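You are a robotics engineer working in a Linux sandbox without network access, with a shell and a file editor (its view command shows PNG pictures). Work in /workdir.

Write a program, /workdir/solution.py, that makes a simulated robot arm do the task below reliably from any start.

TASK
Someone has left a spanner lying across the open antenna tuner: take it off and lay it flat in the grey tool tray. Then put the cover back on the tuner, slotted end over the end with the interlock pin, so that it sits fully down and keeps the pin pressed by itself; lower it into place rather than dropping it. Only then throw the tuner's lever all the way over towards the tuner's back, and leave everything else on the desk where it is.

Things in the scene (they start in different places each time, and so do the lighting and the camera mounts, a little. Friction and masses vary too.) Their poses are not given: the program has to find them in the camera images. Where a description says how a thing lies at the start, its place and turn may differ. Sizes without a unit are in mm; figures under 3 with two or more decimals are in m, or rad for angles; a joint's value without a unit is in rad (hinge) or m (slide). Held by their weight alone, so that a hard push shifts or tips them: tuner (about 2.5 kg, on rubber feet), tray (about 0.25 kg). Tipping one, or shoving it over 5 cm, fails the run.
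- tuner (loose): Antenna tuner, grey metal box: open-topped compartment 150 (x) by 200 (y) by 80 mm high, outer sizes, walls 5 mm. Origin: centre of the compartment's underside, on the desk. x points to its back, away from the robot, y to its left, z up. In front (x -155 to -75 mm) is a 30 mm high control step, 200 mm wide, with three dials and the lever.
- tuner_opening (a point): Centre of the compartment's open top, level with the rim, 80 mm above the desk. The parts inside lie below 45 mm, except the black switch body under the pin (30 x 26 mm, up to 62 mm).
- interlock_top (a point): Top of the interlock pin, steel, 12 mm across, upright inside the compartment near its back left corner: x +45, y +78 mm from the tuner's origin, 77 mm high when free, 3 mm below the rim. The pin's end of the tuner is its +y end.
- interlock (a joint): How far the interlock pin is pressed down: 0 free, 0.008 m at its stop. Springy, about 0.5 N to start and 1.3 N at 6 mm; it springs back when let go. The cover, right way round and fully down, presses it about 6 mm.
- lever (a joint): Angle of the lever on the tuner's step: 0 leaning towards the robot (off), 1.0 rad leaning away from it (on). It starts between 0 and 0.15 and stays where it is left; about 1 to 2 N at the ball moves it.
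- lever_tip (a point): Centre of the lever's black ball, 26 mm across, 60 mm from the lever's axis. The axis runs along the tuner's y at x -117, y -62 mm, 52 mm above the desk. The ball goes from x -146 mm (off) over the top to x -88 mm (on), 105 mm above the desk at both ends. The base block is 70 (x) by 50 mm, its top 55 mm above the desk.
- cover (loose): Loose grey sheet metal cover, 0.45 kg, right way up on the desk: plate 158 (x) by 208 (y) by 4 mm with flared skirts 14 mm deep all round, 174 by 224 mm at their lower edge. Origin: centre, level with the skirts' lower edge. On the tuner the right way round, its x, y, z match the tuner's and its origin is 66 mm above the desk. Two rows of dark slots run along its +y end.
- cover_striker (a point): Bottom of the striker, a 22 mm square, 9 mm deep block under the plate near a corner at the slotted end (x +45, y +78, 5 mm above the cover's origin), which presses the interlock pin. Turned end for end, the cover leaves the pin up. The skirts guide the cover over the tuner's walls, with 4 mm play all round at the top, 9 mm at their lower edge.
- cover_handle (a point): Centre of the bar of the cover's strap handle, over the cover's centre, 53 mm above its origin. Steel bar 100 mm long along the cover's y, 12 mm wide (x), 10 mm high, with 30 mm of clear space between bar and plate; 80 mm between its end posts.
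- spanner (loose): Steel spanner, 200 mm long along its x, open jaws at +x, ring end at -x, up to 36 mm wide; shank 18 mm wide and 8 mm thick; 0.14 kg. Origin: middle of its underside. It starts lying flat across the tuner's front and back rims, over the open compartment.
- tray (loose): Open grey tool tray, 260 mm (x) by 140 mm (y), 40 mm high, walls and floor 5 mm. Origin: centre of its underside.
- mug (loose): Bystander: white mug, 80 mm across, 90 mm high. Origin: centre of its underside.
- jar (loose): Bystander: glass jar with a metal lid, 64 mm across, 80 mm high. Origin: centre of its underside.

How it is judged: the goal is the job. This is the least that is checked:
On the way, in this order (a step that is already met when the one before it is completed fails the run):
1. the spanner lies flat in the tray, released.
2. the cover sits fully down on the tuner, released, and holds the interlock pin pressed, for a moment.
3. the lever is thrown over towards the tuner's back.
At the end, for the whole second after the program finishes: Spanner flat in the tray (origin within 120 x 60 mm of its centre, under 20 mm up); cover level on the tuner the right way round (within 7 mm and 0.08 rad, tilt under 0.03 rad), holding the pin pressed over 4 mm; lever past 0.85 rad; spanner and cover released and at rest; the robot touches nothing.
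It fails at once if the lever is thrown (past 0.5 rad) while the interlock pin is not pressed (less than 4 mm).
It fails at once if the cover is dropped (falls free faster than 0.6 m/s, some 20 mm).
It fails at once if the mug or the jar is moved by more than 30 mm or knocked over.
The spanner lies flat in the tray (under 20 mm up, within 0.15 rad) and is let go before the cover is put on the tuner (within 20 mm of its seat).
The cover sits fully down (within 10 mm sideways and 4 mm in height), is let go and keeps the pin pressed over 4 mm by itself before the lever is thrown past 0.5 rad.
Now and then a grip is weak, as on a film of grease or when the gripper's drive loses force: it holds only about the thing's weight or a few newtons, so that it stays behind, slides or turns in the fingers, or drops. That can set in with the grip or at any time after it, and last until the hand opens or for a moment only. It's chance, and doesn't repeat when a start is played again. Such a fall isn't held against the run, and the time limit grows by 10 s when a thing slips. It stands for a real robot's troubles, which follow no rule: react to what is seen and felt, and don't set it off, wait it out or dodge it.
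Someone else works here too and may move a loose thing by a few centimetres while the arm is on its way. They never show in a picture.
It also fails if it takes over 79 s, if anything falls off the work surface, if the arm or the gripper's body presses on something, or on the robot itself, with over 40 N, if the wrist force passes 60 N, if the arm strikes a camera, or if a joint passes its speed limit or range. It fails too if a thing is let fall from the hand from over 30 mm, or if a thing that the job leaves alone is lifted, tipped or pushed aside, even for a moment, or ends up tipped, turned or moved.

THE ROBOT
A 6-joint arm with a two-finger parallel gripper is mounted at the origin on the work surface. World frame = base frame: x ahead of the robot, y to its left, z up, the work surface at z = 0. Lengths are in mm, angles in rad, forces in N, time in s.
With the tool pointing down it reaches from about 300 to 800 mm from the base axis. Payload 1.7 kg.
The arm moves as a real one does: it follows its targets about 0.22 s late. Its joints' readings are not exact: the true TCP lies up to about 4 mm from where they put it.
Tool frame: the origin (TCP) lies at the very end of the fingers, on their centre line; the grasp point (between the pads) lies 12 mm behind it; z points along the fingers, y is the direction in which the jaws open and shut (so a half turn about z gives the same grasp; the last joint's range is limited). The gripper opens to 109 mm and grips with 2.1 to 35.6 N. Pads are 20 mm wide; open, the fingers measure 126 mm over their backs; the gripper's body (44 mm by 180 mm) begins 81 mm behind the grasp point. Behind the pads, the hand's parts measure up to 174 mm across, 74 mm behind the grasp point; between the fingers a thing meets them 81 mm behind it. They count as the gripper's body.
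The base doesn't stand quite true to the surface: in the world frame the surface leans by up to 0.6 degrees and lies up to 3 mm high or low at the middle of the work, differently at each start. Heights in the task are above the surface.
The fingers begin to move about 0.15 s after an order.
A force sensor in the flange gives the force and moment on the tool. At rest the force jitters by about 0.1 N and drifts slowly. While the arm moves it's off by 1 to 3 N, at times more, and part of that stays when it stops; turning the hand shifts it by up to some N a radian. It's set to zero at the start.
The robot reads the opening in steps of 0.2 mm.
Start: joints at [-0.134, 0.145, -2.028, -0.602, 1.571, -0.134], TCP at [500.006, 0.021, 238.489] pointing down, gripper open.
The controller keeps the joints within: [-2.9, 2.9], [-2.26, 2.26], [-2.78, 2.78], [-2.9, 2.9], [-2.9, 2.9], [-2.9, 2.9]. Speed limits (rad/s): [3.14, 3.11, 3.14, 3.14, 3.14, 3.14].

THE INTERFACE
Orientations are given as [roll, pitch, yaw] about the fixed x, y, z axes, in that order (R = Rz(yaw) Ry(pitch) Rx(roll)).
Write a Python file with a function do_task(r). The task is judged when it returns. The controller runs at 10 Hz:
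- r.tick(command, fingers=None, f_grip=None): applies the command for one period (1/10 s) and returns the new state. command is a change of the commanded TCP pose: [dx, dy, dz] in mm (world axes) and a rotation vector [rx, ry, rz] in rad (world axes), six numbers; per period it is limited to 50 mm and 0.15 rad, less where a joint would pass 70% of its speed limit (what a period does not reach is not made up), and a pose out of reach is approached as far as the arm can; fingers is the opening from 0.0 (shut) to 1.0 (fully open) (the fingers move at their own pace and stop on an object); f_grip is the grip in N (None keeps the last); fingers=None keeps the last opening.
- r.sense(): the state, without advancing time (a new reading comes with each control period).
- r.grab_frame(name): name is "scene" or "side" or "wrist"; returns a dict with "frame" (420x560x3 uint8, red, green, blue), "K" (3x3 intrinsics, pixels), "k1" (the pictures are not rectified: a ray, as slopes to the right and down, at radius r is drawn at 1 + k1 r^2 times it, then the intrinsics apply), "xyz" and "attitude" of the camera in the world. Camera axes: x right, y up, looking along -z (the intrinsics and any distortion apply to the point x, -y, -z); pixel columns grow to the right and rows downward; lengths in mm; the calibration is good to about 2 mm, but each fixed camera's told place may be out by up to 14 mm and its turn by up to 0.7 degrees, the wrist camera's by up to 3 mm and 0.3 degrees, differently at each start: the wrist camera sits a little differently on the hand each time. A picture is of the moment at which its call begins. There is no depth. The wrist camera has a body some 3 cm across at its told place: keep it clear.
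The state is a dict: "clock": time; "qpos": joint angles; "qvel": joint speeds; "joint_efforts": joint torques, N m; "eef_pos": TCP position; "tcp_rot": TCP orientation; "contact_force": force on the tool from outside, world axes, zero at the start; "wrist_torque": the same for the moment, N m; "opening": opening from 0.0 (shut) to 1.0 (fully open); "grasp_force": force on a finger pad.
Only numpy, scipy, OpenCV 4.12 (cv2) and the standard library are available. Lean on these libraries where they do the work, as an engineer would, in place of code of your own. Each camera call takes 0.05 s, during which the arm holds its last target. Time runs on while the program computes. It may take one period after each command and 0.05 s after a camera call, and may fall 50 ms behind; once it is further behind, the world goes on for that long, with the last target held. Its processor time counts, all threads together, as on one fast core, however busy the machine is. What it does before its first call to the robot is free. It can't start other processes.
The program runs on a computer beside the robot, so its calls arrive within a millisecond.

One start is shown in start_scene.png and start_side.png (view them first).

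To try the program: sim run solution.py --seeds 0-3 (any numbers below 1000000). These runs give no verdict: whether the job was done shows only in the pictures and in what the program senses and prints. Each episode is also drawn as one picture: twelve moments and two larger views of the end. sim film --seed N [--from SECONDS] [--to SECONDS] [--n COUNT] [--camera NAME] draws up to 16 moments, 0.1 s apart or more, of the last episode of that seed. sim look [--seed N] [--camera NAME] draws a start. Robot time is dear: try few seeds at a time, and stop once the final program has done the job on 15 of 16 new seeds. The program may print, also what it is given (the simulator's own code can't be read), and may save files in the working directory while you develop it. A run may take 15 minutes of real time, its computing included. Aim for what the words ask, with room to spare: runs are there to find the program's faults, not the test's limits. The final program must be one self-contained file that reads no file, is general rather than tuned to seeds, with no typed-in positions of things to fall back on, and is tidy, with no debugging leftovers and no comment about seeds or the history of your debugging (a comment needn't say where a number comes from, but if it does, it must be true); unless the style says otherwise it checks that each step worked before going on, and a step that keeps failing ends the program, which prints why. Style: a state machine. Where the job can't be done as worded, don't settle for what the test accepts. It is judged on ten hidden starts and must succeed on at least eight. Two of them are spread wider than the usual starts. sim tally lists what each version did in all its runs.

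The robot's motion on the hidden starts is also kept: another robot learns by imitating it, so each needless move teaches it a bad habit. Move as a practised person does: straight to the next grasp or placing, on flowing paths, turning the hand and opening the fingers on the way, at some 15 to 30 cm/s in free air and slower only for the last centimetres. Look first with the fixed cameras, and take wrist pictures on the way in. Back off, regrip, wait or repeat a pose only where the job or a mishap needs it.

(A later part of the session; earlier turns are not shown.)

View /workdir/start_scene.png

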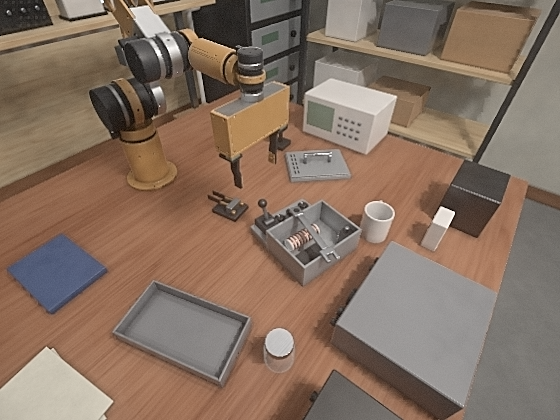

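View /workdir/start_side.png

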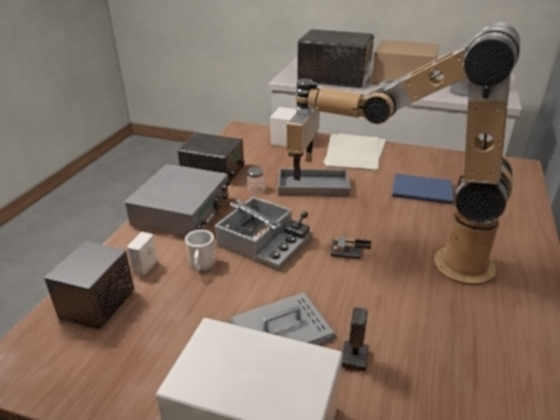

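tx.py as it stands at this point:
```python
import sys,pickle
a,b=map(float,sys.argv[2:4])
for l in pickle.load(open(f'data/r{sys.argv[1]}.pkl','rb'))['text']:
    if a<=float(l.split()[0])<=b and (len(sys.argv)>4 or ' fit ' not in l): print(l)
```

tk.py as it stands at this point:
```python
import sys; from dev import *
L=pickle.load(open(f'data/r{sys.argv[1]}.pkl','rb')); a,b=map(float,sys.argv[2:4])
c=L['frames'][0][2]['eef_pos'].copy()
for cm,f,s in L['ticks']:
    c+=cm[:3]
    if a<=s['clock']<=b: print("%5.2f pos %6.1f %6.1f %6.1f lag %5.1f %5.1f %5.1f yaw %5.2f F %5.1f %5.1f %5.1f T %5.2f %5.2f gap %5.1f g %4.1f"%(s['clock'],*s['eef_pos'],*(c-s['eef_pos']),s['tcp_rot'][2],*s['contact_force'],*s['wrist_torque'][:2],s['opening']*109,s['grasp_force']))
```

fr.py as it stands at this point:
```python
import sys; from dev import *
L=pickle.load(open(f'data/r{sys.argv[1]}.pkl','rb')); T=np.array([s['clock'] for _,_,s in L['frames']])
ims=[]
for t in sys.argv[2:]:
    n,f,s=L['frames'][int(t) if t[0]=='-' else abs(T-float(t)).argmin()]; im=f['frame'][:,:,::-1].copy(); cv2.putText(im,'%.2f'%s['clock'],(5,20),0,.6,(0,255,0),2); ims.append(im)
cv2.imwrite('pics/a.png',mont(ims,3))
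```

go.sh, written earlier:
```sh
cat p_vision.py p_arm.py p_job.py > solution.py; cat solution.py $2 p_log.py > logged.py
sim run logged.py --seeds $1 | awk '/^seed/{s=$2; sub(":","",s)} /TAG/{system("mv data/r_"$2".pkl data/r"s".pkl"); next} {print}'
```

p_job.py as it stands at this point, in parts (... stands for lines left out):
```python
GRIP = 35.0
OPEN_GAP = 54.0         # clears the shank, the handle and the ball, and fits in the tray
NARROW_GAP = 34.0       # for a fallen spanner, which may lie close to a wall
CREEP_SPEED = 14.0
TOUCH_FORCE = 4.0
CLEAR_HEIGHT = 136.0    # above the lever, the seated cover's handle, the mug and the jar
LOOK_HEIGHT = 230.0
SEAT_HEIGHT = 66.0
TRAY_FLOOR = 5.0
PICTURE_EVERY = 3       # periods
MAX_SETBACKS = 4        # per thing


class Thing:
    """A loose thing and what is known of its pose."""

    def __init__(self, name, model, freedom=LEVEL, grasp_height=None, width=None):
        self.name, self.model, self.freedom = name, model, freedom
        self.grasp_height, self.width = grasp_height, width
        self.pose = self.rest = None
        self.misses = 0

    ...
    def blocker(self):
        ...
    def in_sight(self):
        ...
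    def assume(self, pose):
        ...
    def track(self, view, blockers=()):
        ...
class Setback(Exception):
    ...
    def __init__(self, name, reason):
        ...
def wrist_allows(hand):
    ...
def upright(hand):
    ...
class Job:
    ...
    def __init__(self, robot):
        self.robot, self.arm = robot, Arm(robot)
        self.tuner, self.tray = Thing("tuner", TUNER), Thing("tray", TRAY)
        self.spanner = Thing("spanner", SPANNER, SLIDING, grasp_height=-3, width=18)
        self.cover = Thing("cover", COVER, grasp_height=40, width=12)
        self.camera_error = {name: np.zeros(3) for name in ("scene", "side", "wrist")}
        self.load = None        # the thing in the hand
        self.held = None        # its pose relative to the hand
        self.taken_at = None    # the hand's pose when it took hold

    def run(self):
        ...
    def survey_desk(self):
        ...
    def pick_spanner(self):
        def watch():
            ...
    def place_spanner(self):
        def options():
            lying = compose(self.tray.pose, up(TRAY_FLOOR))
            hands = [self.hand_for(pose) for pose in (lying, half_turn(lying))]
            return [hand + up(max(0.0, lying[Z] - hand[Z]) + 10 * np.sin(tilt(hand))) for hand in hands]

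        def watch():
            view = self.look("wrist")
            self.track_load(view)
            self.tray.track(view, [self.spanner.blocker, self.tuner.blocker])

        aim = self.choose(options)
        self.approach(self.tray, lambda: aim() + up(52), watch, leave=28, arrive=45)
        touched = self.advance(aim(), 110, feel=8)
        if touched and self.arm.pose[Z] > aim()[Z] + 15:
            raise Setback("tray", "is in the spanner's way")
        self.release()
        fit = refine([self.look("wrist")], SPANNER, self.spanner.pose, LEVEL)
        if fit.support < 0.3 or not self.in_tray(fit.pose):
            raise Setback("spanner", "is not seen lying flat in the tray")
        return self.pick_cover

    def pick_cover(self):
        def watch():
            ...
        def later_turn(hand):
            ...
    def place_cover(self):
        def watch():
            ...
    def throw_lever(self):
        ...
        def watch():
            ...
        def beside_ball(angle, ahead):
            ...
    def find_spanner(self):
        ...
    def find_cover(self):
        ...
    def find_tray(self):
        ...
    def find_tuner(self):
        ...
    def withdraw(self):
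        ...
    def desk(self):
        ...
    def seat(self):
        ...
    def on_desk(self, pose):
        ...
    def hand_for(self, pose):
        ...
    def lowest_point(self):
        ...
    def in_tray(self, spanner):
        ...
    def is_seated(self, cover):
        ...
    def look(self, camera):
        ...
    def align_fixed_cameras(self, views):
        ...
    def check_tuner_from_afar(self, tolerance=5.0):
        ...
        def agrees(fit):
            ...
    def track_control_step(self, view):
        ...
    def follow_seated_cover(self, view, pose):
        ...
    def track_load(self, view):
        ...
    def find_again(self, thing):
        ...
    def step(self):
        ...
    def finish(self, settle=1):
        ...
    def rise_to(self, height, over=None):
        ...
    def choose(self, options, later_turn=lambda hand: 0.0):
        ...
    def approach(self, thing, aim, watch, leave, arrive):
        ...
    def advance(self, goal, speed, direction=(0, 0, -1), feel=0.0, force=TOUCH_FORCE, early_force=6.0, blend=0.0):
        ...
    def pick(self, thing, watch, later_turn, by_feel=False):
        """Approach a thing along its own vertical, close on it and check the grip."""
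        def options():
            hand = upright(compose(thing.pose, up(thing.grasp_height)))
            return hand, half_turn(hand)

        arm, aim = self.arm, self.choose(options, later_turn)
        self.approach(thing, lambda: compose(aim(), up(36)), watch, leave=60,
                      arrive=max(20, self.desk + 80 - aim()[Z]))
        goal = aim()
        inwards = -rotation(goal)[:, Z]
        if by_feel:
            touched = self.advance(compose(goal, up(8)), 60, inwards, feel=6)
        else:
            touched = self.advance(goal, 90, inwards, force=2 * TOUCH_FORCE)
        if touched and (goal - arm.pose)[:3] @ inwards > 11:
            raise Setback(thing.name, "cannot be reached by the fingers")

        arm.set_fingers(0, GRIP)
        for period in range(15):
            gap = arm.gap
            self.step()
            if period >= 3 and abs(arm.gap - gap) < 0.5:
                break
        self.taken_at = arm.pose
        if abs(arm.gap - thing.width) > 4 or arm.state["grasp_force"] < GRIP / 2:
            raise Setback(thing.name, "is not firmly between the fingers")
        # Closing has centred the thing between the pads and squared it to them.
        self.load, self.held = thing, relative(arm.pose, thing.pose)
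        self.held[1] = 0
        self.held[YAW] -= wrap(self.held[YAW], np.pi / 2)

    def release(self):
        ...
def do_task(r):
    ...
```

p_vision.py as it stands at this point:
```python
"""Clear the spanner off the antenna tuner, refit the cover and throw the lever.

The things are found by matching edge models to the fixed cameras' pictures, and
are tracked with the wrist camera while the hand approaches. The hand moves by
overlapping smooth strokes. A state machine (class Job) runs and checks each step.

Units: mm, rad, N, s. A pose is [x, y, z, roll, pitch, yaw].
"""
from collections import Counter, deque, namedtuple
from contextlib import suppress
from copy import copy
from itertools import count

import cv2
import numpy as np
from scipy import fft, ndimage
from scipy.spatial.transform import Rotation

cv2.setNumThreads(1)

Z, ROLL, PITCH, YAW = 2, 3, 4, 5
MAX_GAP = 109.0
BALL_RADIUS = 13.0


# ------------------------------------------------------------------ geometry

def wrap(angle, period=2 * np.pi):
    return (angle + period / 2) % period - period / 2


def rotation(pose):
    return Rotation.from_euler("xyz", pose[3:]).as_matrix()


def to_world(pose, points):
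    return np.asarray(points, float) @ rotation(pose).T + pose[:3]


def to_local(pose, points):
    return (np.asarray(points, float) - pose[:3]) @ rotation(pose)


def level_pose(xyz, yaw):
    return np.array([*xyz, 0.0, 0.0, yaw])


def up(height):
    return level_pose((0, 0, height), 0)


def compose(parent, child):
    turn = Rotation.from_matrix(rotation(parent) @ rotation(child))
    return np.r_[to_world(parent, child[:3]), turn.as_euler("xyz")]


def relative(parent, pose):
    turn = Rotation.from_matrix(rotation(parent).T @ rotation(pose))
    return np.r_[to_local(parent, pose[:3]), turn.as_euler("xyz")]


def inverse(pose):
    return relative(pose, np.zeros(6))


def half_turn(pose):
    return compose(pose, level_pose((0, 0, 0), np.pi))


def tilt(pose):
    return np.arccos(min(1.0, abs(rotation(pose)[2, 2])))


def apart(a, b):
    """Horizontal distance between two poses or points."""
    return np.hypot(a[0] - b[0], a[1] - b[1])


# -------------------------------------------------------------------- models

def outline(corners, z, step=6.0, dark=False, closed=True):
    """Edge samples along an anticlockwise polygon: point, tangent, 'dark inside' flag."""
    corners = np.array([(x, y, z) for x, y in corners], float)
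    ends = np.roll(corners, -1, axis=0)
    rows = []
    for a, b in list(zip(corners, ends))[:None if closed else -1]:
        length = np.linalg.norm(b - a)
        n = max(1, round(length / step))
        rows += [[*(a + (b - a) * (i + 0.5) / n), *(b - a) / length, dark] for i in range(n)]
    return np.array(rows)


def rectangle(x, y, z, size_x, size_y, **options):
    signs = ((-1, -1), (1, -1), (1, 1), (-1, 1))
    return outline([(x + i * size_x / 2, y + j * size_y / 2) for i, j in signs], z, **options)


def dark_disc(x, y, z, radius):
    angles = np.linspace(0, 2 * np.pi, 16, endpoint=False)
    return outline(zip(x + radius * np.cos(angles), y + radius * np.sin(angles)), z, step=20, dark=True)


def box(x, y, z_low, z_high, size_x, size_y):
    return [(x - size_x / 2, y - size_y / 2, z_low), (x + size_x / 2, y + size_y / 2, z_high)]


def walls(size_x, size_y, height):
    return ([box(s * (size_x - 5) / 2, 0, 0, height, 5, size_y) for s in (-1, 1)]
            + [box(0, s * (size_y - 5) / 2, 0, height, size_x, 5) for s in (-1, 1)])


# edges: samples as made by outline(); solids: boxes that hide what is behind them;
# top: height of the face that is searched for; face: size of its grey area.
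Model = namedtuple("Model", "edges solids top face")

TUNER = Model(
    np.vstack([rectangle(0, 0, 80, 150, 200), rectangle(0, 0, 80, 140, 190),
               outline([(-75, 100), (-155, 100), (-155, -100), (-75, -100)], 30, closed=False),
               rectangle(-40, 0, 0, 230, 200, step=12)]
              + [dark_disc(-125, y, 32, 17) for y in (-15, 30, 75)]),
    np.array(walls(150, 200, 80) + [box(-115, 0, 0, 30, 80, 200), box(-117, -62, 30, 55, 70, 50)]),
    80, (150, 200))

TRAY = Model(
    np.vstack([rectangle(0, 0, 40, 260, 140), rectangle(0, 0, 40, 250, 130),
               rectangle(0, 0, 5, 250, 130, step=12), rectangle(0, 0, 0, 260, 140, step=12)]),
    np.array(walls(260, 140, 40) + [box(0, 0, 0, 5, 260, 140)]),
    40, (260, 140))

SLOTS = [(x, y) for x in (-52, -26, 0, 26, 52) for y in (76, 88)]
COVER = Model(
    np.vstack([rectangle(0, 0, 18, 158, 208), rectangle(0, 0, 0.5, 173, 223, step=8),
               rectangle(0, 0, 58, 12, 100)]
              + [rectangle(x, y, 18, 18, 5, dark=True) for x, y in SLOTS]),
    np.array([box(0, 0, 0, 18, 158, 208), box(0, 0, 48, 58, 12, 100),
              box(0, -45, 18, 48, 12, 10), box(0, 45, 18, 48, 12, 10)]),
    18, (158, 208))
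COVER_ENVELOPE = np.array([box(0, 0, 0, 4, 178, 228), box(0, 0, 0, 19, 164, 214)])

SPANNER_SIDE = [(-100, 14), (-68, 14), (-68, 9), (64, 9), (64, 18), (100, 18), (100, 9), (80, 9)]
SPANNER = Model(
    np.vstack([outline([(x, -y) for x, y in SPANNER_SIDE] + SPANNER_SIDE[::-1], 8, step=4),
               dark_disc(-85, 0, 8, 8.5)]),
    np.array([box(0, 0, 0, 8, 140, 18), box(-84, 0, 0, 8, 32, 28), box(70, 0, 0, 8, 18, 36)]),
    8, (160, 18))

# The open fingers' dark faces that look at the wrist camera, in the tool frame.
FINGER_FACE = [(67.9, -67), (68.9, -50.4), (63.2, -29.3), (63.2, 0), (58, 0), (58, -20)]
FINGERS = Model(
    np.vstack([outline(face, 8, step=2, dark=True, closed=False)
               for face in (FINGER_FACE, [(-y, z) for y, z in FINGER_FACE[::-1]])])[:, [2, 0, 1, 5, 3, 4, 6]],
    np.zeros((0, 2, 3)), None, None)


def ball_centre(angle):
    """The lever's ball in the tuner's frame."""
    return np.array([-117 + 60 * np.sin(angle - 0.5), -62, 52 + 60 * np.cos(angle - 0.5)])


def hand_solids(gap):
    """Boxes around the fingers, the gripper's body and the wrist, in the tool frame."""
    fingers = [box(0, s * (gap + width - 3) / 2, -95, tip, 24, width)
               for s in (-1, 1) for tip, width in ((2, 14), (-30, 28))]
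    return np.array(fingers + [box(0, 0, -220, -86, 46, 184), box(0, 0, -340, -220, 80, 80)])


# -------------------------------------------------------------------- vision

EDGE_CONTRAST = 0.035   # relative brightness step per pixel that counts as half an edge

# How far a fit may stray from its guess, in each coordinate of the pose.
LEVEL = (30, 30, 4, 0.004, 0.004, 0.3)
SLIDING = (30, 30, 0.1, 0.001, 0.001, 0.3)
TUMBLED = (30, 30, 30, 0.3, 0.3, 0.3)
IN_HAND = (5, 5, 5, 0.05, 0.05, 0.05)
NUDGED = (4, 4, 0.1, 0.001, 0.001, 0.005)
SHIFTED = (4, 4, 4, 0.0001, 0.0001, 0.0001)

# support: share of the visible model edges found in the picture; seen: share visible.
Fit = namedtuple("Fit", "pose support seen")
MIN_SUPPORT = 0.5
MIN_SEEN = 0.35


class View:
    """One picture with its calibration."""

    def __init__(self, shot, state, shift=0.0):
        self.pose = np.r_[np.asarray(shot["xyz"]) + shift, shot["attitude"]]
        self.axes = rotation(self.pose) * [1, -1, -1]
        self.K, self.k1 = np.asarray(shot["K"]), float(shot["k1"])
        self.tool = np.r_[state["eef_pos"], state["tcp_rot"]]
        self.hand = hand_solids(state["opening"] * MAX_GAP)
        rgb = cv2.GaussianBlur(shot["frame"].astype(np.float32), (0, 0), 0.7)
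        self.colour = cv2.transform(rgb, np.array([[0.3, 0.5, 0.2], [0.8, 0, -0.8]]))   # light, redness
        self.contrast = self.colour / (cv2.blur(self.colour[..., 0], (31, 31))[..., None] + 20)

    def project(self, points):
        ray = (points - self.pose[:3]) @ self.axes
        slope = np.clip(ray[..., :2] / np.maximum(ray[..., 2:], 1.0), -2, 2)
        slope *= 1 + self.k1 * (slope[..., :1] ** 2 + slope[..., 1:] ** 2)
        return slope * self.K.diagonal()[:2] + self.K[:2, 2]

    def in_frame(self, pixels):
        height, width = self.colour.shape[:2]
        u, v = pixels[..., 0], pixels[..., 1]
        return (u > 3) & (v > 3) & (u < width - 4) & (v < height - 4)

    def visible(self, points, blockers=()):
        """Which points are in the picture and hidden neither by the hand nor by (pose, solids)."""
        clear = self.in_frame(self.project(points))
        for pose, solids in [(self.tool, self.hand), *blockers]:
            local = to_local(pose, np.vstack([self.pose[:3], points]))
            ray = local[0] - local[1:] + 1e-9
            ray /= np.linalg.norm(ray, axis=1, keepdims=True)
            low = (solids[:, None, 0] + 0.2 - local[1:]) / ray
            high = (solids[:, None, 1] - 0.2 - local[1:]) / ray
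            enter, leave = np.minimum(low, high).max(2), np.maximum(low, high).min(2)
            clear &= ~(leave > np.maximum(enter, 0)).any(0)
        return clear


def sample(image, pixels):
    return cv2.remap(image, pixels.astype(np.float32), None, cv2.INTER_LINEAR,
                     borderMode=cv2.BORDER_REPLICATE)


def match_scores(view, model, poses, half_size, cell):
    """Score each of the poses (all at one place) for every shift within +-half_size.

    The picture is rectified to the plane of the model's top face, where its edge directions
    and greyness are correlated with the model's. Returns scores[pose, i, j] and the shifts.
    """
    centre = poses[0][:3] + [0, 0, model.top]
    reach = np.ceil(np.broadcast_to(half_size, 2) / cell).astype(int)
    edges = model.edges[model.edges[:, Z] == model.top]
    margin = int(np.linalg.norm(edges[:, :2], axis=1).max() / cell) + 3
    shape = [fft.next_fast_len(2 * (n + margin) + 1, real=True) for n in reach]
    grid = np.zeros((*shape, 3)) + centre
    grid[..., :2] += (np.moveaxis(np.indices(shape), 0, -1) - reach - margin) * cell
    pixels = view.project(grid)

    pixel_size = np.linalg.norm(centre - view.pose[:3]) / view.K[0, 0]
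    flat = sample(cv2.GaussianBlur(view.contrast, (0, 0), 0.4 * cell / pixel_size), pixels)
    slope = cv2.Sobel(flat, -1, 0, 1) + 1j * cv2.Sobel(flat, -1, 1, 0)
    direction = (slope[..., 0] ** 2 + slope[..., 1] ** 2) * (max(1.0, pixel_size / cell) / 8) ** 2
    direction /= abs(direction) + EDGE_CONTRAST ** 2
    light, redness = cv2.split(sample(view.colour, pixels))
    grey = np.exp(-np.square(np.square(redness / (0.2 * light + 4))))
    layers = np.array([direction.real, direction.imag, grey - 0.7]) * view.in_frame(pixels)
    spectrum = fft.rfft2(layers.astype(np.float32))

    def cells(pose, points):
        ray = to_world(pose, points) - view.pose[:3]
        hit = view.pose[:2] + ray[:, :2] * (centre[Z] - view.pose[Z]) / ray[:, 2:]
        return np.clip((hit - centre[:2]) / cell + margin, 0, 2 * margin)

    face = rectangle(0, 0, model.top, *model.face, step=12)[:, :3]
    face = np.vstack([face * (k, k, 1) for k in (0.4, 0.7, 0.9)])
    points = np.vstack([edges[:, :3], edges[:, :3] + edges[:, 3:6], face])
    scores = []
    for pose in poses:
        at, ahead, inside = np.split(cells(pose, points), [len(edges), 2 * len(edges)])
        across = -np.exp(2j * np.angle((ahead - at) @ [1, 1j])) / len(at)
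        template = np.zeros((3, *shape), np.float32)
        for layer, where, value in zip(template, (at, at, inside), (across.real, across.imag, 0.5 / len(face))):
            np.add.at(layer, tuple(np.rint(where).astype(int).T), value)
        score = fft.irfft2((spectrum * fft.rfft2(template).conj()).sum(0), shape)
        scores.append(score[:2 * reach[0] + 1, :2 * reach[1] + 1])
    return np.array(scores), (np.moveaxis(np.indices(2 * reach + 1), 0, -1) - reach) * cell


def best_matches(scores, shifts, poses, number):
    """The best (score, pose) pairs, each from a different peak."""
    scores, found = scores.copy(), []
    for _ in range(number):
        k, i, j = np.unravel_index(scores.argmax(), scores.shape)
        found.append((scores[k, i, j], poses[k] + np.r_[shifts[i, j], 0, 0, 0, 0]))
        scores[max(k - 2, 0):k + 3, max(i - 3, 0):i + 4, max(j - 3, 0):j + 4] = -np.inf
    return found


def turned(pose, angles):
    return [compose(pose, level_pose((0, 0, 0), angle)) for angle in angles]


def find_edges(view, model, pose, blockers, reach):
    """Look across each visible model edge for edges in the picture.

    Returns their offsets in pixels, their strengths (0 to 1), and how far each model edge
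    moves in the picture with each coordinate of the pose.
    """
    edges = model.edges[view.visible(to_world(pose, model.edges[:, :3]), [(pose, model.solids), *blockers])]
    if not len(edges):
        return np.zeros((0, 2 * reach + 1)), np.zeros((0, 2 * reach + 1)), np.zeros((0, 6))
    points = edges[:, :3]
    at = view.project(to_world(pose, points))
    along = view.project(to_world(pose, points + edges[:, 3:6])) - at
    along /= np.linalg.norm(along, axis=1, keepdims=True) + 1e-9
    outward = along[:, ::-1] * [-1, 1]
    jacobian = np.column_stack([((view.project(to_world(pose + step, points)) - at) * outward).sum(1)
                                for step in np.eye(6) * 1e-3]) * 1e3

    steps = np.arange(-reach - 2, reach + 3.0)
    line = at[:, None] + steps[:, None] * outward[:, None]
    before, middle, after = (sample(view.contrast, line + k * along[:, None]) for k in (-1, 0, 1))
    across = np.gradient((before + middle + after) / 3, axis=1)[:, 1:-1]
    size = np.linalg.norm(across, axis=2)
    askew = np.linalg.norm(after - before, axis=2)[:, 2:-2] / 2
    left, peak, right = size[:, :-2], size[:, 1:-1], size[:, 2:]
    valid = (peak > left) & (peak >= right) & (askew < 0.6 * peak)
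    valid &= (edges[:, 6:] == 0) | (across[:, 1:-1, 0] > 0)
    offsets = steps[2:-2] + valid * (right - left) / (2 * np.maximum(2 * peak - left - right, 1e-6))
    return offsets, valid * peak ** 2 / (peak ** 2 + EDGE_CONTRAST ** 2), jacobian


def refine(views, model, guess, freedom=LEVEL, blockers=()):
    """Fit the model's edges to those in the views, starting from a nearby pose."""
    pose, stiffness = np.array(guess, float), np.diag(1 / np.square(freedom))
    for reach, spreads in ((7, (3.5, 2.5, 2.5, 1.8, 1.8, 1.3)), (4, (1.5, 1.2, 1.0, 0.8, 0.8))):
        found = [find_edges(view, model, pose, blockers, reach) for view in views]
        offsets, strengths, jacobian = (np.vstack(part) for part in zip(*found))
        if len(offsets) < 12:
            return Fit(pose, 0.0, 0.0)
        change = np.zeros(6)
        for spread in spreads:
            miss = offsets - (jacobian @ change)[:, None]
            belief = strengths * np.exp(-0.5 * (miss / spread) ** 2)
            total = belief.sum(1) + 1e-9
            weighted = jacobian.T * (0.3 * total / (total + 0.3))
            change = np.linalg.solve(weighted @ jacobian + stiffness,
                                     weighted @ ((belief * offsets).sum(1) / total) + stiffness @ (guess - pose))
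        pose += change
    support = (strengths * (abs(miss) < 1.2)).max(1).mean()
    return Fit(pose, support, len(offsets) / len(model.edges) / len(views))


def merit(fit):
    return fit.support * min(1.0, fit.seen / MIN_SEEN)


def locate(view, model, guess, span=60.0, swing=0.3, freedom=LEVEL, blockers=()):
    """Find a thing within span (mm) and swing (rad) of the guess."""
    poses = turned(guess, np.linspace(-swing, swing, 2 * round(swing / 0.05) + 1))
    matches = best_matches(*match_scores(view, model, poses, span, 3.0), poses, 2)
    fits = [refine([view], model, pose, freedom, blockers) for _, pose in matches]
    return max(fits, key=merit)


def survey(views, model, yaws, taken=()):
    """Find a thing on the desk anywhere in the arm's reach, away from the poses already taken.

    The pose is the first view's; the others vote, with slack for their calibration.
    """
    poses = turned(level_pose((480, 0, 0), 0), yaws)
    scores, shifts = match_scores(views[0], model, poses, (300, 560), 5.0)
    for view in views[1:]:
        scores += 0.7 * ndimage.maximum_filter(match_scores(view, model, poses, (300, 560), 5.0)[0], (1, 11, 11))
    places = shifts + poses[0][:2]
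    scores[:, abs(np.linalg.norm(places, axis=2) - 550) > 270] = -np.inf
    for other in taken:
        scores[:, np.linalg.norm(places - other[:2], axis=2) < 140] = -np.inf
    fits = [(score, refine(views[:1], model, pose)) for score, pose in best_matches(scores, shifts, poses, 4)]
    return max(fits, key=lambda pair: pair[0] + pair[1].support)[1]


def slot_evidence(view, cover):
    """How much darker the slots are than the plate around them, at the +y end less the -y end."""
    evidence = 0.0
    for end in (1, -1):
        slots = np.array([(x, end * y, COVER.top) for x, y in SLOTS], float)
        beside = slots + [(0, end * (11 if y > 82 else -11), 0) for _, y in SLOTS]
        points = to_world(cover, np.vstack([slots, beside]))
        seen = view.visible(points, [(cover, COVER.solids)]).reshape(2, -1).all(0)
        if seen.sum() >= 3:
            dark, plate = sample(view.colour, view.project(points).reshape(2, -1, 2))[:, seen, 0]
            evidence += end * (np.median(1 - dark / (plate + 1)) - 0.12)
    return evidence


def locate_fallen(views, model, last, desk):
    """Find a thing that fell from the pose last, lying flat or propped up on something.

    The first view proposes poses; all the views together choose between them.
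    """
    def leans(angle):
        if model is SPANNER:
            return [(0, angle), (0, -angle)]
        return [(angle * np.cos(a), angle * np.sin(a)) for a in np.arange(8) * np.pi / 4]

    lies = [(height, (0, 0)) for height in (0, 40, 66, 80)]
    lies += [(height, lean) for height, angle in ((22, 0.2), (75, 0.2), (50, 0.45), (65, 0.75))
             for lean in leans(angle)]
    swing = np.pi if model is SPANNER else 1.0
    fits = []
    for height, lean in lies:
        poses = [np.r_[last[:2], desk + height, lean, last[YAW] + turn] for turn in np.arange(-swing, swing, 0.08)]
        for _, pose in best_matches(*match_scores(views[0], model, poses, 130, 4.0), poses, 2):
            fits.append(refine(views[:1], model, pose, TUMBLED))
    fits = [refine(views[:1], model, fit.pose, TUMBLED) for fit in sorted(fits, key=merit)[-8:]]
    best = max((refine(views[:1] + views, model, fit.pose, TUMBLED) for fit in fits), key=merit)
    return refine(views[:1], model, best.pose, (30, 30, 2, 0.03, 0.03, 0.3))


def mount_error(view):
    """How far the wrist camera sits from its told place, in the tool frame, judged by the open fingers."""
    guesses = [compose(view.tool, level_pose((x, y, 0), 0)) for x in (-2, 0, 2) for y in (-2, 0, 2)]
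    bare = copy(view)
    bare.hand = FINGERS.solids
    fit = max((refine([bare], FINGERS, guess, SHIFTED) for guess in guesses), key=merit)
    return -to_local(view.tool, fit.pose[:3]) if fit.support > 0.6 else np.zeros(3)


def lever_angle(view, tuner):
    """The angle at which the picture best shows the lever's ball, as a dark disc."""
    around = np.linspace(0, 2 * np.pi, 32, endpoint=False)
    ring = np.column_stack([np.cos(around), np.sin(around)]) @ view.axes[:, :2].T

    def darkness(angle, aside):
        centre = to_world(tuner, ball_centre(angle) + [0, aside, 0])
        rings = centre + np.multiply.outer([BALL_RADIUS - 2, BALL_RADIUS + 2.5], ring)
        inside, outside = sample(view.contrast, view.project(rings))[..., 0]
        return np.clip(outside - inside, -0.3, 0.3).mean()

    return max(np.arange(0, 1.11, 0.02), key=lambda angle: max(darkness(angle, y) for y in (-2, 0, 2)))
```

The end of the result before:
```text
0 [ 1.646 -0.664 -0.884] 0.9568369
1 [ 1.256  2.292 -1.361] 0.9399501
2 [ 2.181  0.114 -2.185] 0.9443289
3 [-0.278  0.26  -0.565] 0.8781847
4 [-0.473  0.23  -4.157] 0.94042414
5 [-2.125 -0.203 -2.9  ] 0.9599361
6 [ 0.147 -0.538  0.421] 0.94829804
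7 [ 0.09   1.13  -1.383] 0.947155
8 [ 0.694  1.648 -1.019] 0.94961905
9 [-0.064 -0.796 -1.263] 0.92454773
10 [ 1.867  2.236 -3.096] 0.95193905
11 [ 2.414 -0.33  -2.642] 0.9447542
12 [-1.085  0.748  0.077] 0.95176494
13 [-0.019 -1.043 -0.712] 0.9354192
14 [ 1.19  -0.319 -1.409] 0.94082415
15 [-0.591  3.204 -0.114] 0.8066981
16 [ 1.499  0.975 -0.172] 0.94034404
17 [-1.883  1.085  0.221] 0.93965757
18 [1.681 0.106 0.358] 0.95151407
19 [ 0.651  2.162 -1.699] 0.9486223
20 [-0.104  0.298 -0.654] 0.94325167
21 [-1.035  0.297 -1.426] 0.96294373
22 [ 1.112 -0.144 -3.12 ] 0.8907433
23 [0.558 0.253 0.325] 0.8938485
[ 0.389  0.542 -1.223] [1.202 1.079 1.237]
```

```bash
cd /workdir; bash go.sh 0-3; python3 tx.py 0 0 99
```

```text
seed 0: stopped at 15.75 s: the force at the wrist passed 60 N (15.75 s, 1.38 s of it while the program computed)
  peaks (forces smoothed over 0.04 s; joint_speed as a share of its limit): {'wrist_N': 60.31, 'joint_speed': 0.33}
  printed:
     6.92 touch True [ 2.4  0.8 -1.1]
     7.22 in_tray True [  -2.8   -0.4  12.6  0.002 -0.004 -3.129]
    11.03 touch True [ 6.3 -3.2 15.7]
    11.03 SETBACK [ 513.9 -296.7  58.6 -0.025  0.000  1.025] gap 54.1
    pick_cover: the cover cannot be reached by the fingers
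    12.88 fallen [ 507.9 -294.7   3.4 -0.034 -0.005 -2.122] 0.71 0.94
seed 1: ran (35.51 s, 4.26 s of it while the program computed)
  peaks (forces smoothed over 0.04 s; joint_speed as a share of its limit): {'wrist_N': 55.56, 'joint_speed': 0.37}
  printed:
     7.18 touch True [ 2.4 -1.4 -0.8]
     7.48 SETBACK [ 561.6 -305.5   4.0 -0.000 -0.002 -0.023] gap 34.7
    place_spanner: the spanner is not seen lying flat in the tray
     9.58 fallen [ 561.2 -302.2   2.9 -0.264  0.045 -0.022] 0.90 1.00
     9.58 in_tray True [  -3.3    3.6   2.3  0.000  0.044 -3.139]
    14.23 touch True [ 6.5  4.8 16. ]
    14.23 SETBACK [ 433.5  413.3  58.4  0.021  0.017 -1.600] gap 54.1
    pick_cover: the cover cannot be reached by the fingers
    16.08 fallen [ 429.5  410.6   3.1 -0.019  0.007 -1.598] 0.78 0.94
    18.86 touch True [ 5.5  4.5 15.3]
    18.86 SETBACK [ 435.7  415.0  58.4  0.020  0.015 -1.599] gap 54.1
    pick_cover: the cover cannot be reached by the fingers
    20.71 fallen [ 431.4  412.2   3.4 -0.020  0.002 -1.596] 0.77 0.94
    23.39 touch True [ 5.2  4.8 15.4]
    23.39 SETBACK [ 437.6  416.8  58.4  0.020  0.015 -1.597] gap 54.1
    pick_cover: the cover cannot be reached by the fingers
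    25.24 fallen [ 433.5  413.8   3.5 -0.024  0.004 -1.595] 0.77 0.94
    27.98 touch True [ 5.7  4.2 15.2]
    27.98 SETBACK [ 440.2  417.8  58.3  0.019  0.015 -1.597] gap 54.1
    pick_cover: the cover cannot be reached by the fingers
    29.83 fallen [ 435.5  415.2   3.4 -0.024  0.005 -1.593] 0.77 0.94
    32.56 touch True [ 5.1  4.6 15.1]
    32.56 SETBACK [ 441.8  419.7  58.3  0.019  0.015 -1.593] gap 54.1
    pick_cover: the cover cannot be reached by the fingers
    Giving up after 5 tries: the cover cannot be reached by the fingers.
seed 2: stopped at 11.42 s: the force at the wrist passed 60 N (11.42 s, 0.49 s of it while the program computed)
  peaks (forces smoothed over 0.04 s; joint_speed as a share of its limit): {'wrist_N': 60.81, 'joint_speed': 0.36}; upsets: ['tray was moved 19 mm at 4.2 s']
  printed:
     6.74 touch True [ 1.8  0.6 -0.2]
     7.04 in_tray True [   1.4    2.6   2.1  0.001 -0.003  0.001]
seed 3: stopped at 16.17 s: the force at the wrist passed 60 N (16.17 s, 1.4 s of it while the program computed)
  peaks (forces smoothed over 0.04 s; joint_speed as a share of its limit): {'wrist_N': 60.23, 'joint_speed': 0.23}; upsets: ['tray was moved 25 mm at 4.0 s']
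  printed:
     6.93 touch True [ 2.4  0.8 -1. ]
     7.23 in_tray True [   3.2   -1.0   1.9 -0.000 -0.005  0.021]
    11.43 touch True [ 6.4 -3.9 15.3]
    11.43 SETBACK [ 441.6 -346.8  52.8 -0.003 -0.029 -0.584] gap 54.1
    pick_cover: the cover cannot be reached by the fingers
    13.28 fallen [ 437.2 -344.6  -2.2  0.029 -0.012 -0.587] 0.69 0.94
seed 0 drawn, picture: /workdir/pics/film_29_0.png
seed 1 drawn, picture: /workdir/pics/film_29_1.png
seed 2 drawn, picture: /workdir/pics/film_29_2.png
seed 3 drawn, picture: /workdir/pics/film_29_3.png
4 run
Traceback (most recent call last):
  File "/workdir/tx.py", line 3, in <module>
    for l in pickle.load(open(f'data/r{sys.argv[1]}.pkl','rb'))['text']:
             ~~~~~~~~~~~~~~~~~~~~~~~~~~~~~~~~~~~~~~~~~~~~~~~~~~^^^^^^^^
KeyError: 'text'
```

```bash
cd /workdir; python3 tx.py 1 0 7.6 all | grep -v "fit 1 f " | awk '$1>0.7' | grep -E "track|held|spanner"| tail -60; python3 tk.py 1 5.8 8; python3 fr.py 1 6.0 7.48 8.9
```

View /workdir/pics/a.png

```text
 0.98       fit 1 spanner [ 627.8   79.3  81.1 -0.000  0.001  0.236] 0.77 0.67
 0.98       fit 1 spanner [ 627.8   79.3  81.1 -0.000  0.001  0.236] 0.77 0.67
 0.98       fit 1 spanner [ 587.9   68.3  81.1 -0.000  0.001  0.300] 0.25 0.88
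 0.98 track spanner [ 627.8   79.3  81.1 -0.000  0.001  0.236] 0
 0.98 track tuner [ 623.2   96.5   0.8 -0.000  0.002  0.283] 0
 1.33       fit 1 spanner [ 628.0   78.6  80.8 -0.000  0.001  0.236] 0.75 0.80
 1.33       fit 1 spanner [ 628.0   78.6  80.8 -0.000  0.001  0.236] 0.75 0.80
 1.33       fit 1 spanner [ 610.3   74.4  80.8 -0.000  0.001  0.233] 0.45 0.95
 1.33 track spanner [ 628.0   78.6  80.8 -0.000  0.001  0.236] 0
 1.33 track tuner [ 623.7   95.6   0.7 -0.000 -0.000  0.283] 0
 1.58       fit 1 spanner [ 628.8   77.9  80.7 -0.000  0.001  0.236] 0.79 0.97
 1.58       fit 1 spanner [ 628.8   77.9  80.7 -0.000  0.001  0.236] 0.79 0.97
 1.58       fit 1 spanner [ 609.6   73.2  80.7 -0.000  0.001  0.237] 0.45 1.00
 1.58 track spanner [ 628.8   77.9  80.7 -0.000  0.001  0.236] 0
 1.58 track tuner [ 624.2   94.7   0.5 -0.001  0.001  0.284] 0
 3.33       fit 1 spanner [ 628.6   78.0  74.6 -0.011  0.029  0.243] 0.66 0.48
 3.33 held [  -0.8    0.0   1.5  0.000  0.005 -0.000]
 3.33 track tray [ 559.0 -297.3   1.1  0.000  0.000  3.102] 2
 3.68       fit 1 spanner [ 625.4   66.6 111.6 -0.009  0.038  0.242] 0.68 0.48
 3.68 held [  -0.8    0.0   1.5  0.000  0.005 -0.000]
 3.68 track tray [ 559.0 -297.3   1.1  0.000  0.000  3.102] 2
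 4.03       fit 1 spanner [ 615.0   -1.1 134.4 -0.009  0.039  0.192] 0.72 0.48
 4.03 held [  -0.8    0.0   1.5  0.000  0.005 -0.000]
 4.03 track tray [ 559.0 -297.3   1.1  0.000  0.000  3.102] 2
 4.38       fit 1 spanner [ 598.4  -82.6 135.3 -0.000  0.028  0.124] 0.79 0.48
 4.38 held [  -0.8    0.0   1.5  0.000  0.005 -0.000]
 4.38 track tray [ 559.0 -297.3   1.1  0.000  0.000  3.102] 2
 4.73       fit 1 spanner [ 582.4 -164.5 135.8 -0.005  0.007  0.063] 0.73 0.48
 4.73 held [  -0.8    0.0   1.5  0.000  0.005 -0.000]
 4.73 track tray [ 561.6 -304.7  -0.3  0.001 -0.001  3.120] 0
 5.08       fit 1 spanner [ 570.2 -249.2 131.3 -0.017  0.034  0.022] 0.61 0.48
 5.08 held [  -0.8    0.0   1.5  0.000  0.005 -0.000]
 5.08 track tray [ 559.9 -304.6  -0.8 -0.001  0.000  3.121] 0
 5.33       fit 1 spanner [ 562.7 -292.7 107.5  0.009  0.013 -0.013] 0.69 0.48
 5.33 held [  -0.8    0.0   1.5  0.000  0.005 -0.000]
 5.33 track tray [ 559.0 -304.5  -0.0  0.000 -0.001  3.119] 0
 7.48       fit 1 spanner [ 562.1 -305.9  11.6 -0.002 -0.001 -0.002] 0.29 0.59
 5.88 pos  561.0 -304.6   45.2 lag  -1.2   0.1 -23.3 yaw -0.02 F  -0.3   1.0  -0.8 T -0.01 -0.01 gap  17.5 g 35.0
 5.98 pos  560.6 -304.5   34.4 lag  -0.8   0.0 -19.2 yaw -0.02 F  -1.5  -0.5  -0.9 T -0.01 -0.00 gap  17.5 g 35.0
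 6.08 pos  559.8 -304.1   24.3 lag   0.0  -0.4 -11.5 yaw -0.02 F   0.8  -0.0  -0.2 T  0.00 -0.01 gap  17.5 g 35.0
 6.18 pos  559.1 -303.7   17.3 lag   0.7  -0.8  -5.7 yaw -0.02 F  -0.1   0.2  -1.0 T -0.00  0.00 gap  17.5 g 35.0
 6.28 pos  558.9 -303.6   13.9 lag   0.9  -0.9  -3.7 yaw -0.02 F  -0.5   0.7  -1.5 T -0.00  0.01 gap  17.5 g 35.0
 6.38 pos  559.0 -303.7   12.1 lag   0.8  -0.8  -3.4 yaw -0.02 F  -0.5   0.3  -0.7 T  0.00 -0.01 gap  17.5 g 35.0
 6.48 pos  559.4 -304.0   11.0 lag   0.4  -0.5  -3.6 yaw -0.02 F   0.8   0.3  -1.1 T -0.00 -0.01 gap  17.5 g 35.0
 6.58 pos  559.9 -304.3    9.8 lag  -0.1  -0.2  -3.9 yaw -0.02 F   0.5   0.6  -0.5 T  0.01  0.00 gap  17.5 g 35.0
 6.68 pos  560.1 -304.4    8.4 lag  -0.3  -0.1  -3.8 yaw -0.02 F  -0.2   0.5  -0.6 T -0.00 -0.00 gap  17.5 g 35.0
 6.78 pos  560.2 -304.5    6.9 lag  -0.3  -0.0  -3.7 yaw -0.02 F   0.1   0.5  -0.5 T -0.01 -0.01 gap  17.5 g 35.0
 6.88 pos  560.2 -304.5    5.5 lag  -0.4  -0.0  -3.7 yaw -0.02 F   0.5   1.0  -0.8 T  0.01 -0.01 gap  17.5 g 35.0
 6.98 pos  560.4 -304.6    4.3 lag  -0.5   0.1  -3.9 yaw -0.02 F  -0.1   1.1   2.8 T  0.07  0.13 gap  17.5 g 35.0
 7.08 pos  561.4 -305.3    4.2 lag  -1.5   0.8  -5.3 yaw -0.02 F  -1.7   1.1   8.1 T  0.21  0.36 gap  17.5 g 35.0
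 7.18 pos  562.2 -305.9    4.2 lag  -0.8   0.6   1.5 yaw -0.02 F  -3.2   1.8  10.9 T  0.34  0.52 gap  17.5 g 35.0
 7.28 pos  562.5 -306.0    4.3 lag  -1.1   0.7   1.5 yaw -0.02 F  -0.8   0.6   1.9 T  0.11  0.16 gap  17.5 g 35.0
 7.38 pos  562.2 -306.0    4.0 lag  -0.8   0.7   1.8 yaw -0.02 F  -0.1  -2.5   3.5 T -0.39 -0.01 gap  21.0 g  1.0
 7.48 pos  561.6 -305.5    4.0 lag  -0.2   0.2   1.8 yaw -0.02 F  -0.4   0.8   1.0 T  0.01 -0.01 gap  34.7 g  0.3
 7.63 pos  561.5 -305.4    5.0 lag  -0.1   0.1   0.7 yaw -0.02 F   0.5   0.5  -0.1 T -0.01 -0.00 gap  52.4 g  0.0
 7.73 pos  561.6 -305.6    5.8 lag  -0.2   0.2  -0.0 yaw -0.02 F   0.6   0.5   0.4 T  0.00 -0.01 gap  53.7 g  0.0
 7.83 pos  561.7 -305.6    6.2 lag  -0.3   0.3  -0.5 yaw -0.02 F   0.4   0.3   0.3 T  0.00 -0.01 gap  53.9 g  0.0
 7.98 pos  561.7 -305.6    6.5 lag  -0.4   0.3   0.1 yaw -0.02 F   0.7  -0.2   0.4 T  0.00 -0.00 gap  54.1 g  0.0
```

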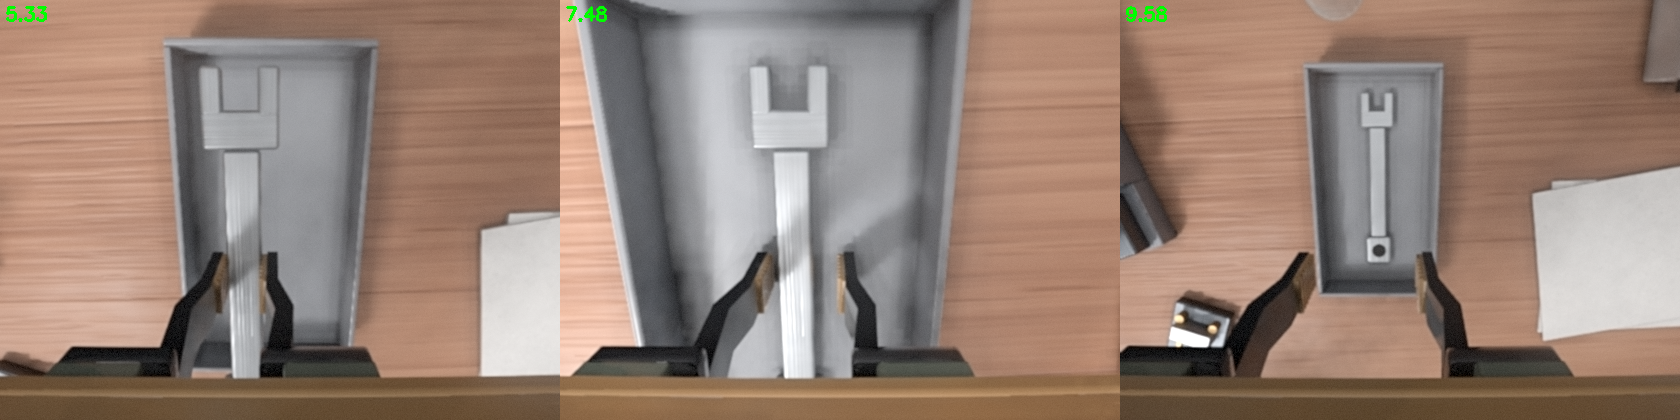

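```bash
cd /workdir; python3 - <<'E'
s=open('p_job.py').read()
def R(a,b):
    global s
    assert a in s,a
    s=s.replace(a,b)
R("grasp_height=None, width","grasp=None, width")
R("        self.grasp_height, self.width = grasp_height, width\n","        self.grasp, self.width = grasp, width   # the hand's pose on it, and the gap when gripped\n")
R("grasp_height=-3","grasp=up(-3)"); R("grasp_height=40","grasp=level_pose((0, 0, 40), np.pi / 2)")
R("up(thing.grasp_height)","thing.grasp")
R("self.advance(goal, 90, inwards, force=2 * TOUCH_FORCE)","self.advance(goal, 60, inwards, force=TOUCH_FORCE + 1)")
R("compose(aim(), up(36))","compose(aim(), up(32))")
R("up(8)), 60, inwards","up(8)), 40, inwards")
R('''        fit = refine([self.look("wrist")], SPANNER, self.spanner.pose, LEVEL)
''','''        lying = level_pose((*self.spanner.pose[:2], self.tray.pose[Z] + TRAY_FLOOR), self.spanner.pose[YAW])
        fit = locate(self.look("wrist"), SPANNER, lying, 15, 0.1, SLIDING)
''')
R("aim(), 110, feel=8","aim(), 100, feel=6")
open('p_job.py','w').write(s)
s=open('p_vision.py').read()
R("[(-100, 14), (-68, 14), (-68, 9), (64, 9), (64, 18), (100, 18), (100, 9), (80, 9)]","[(-99.7, 13.7), (-68, 13.7), (-68, 8.7), (64, 8.7), (64, 17.6), (99.7, 17.6), (99.7, 9), (80, 9)]")
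open('p_vision.py','w').write(s)
E
bash go.sh 0-3; python3 tx.py 0 7 99
```

```text
seed 0: ran (22.22 s, 0.47 s of it while the program computed)
  peaks (forces smoothed over 0.04 s; joint_speed as a share of its limit): {'wrist_N': 20.95, 'joint_speed': 0.29}
  printed:
     6.83 touch True [ 1.6  0.5 -1.2]
     7.12 in_tray True [  -2.0   -0.8   5.0 -0.000  0.000  3.141]
    16.18 touch True [ 2.  -0.3 -0.4]
    19.73 touch True [ 1.9 -0.2  0. ]
    20.73 lever 1.02 cover [   2.3    5.9  -1.0  0.001 -0.015  0.005] [1, 1, 1]
    Done: spanner in the tray, cover seated, lever thrown.
seed 1: ran (22.89 s, 0.44 s of it while the program computed)
  peaks (forces smoothed over 0.04 s; joint_speed as a share of its limit): {'wrist_N': 21.67, 'joint_speed': 0.51}
  printed:
     7.04 touch True [ 1.8 -0.9 -0.8]
     7.34 in_tray True [  -2.1   -4.0   5.0  0.000 -0.001 -3.141]
    16.84 touch True [ 2.4 -0.2  0.6]
    20.39 touch True [1.8 0.2 0. ]
    21.39 lever 1.02 cover [   0.4    4.6  -0.5 -0.005  0.002 -0.006] [1, 1, 1]
    Done: spanner in the tray, cover seated, lever thrown.
seed 2: ran (30.22 s, 0.92 s of it while the program computed)
  peaks (forces smoothed over 0.04 s; joint_speed as a share of its limit): {'wrist_N': 21.34, 'joint_speed': 0.36}; upsets: ['tray was moved 19 mm at 9.3 s']
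  printed:
     3.66 SETBACK [ 593.0   81.8 100.5 -0.002  0.002 -0.452] gap 1.2
    place_spanner: the spanner slipped out of the fingers
     5.21 fallen [ 592.9   77.7  80.1  0.022  0.015 -0.461] 0.82 1.00
     5.21 in_tray False [  17.8 -271.9  79.2  0.000  0.015 -0.576]
    11.57 touch True [ 2.   0.9 -0.4]
    11.87 in_tray True [   0.9    7.1   5.0 -0.000 -0.000 -0.004]
    17.52 SETBACK [ 392.8 -365.6  60.3  0.003 -0.000 -0.018] gap 2.8
    place_cover: the cover slipped out of the fingers
    24.27 touch True [ 2.5 -0.   2. ]
    27.72 touch True [0.3 0.  0. ]
    28.72 lever 1.02 cover [   0.9    1.4   1.0  0.014  0.001 -0.000] [0, 1, 1, 1]
    Done: spanner in the tray, cover seated, lever thrown.
seed 3: ran (21.97 s, 0.47 s of it while the program computed)
  peaks (forces smoothed over 0.04 s; joint_speed as a share of its limit): {'wrist_N': 18.29, 'joint_speed': 0.26}; upsets: ['tray was moved 25 mm at 4.1 s']
  printed:
     6.83 touch True [ 1.7  0.5 -1.2]
     7.12 in_tray True [  17.9    0.4   5.0 -0.000  0.001 -0.001]
    16.12 touch True [ 2.  -0.4  1.1]
    19.48 touch True [-1.1 -0.3  0. ]
    20.48 lever 0.98 cover [  -1.7    1.6   1.5  0.003 -0.001  0.000] [1, 1, 1]
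    Done: spanner in the tray, cover seated, lever thrown.
seed 0 drawn, picture: /workdir/pics/film_33_0.png
seed 1 drawn, picture: /workdir/pics/film_33_1.png
seed 2 drawn, picture: /workdir/pics/film_33_2.png
seed 3 drawn, picture: /workdir/pics/film_33_3.png
4 run
 8.68 track cover [ 510.7 -294.6   3.8  0.000  0.000 -2.139] 2
 8.68 track tuner [ 602.2  -10.4   3.0  0.001 -0.002 -0.051] 0
 9.03 track cover [ 510.7 -294.6   3.8  0.000  0.000 -2.139] 2
 9.03 track tuner [ 600.9  -10.6   4.0  0.001 -0.003 -0.051] 0
 9.38 track cover [ 511.3 -291.9   2.8 -0.001  0.005 -2.119] 0
 9.38 track tuner [ 599.3  -10.4   4.1  0.005 -0.001 -0.053] 0
 9.72 track cover [ 509.8 -292.4   2.7 -0.001  0.003 -2.118] 0
10.07 track cover [ 508.4 -292.6   2.8 -0.002  0.003 -2.118] 0
11.93 held [  -1.3    0.1 -41.5 -0.002  0.023 -1.567]
11.93 step [ 599.3  -10.4   4.1  0.005 -0.001 -0.053]
12.28 afar [ 599.3  -10.4   4.1  0.005 -0.001 -0.053]
12.62 held [  -1.3    0.4 -42.0 -0.001  0.026 -1.569]
12.62 step [ 595.8  -10.6   4.1  0.005 -0.001 -0.053]
12.97 afar [ 601.3   -8.6   4.1  0.005 -0.001 -0.074]
13.38 held [  -1.2    0.5 -42.3  0.006  0.016 -1.571]
13.38 step [ 601.3   -8.6   4.1  0.005 -0.001 -0.074]
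13.72 afar [ 601.3   -8.6   4.1  0.005 -0.001 -0.074]
14.07 held [  -1.3    0.6 -42.0  0.002  0.017 -1.570]
14.07 step [ 601.3   -8.6   4.1  0.005 -0.001 -0.074]
14.53 held [  -1.2    0.6 -41.5  0.003  0.016 -1.570]
14.53 step [ 601.3   -8.6   4.1  0.005 -0.001 -0.074]
16.77 seated True [   2.4   -0.6  -0.9  0.018  0.005  0.018]
16.77 step [ 601.3   -8.6   4.1  0.005 -0.001 -0.074]
17.12 seated True [   2.1   -0.4  -0.9  0.021 -0.001  0.017]
17.12 step [ 600.5  -15.6   4.1  0.005 -0.001 -0.069]
17.48 seated True [   1.8    7.5  -1.0  0.001 -0.015  0.009]
17.48 step [ 600.2  -14.0   4.1  0.005 -0.001 -0.066]
```

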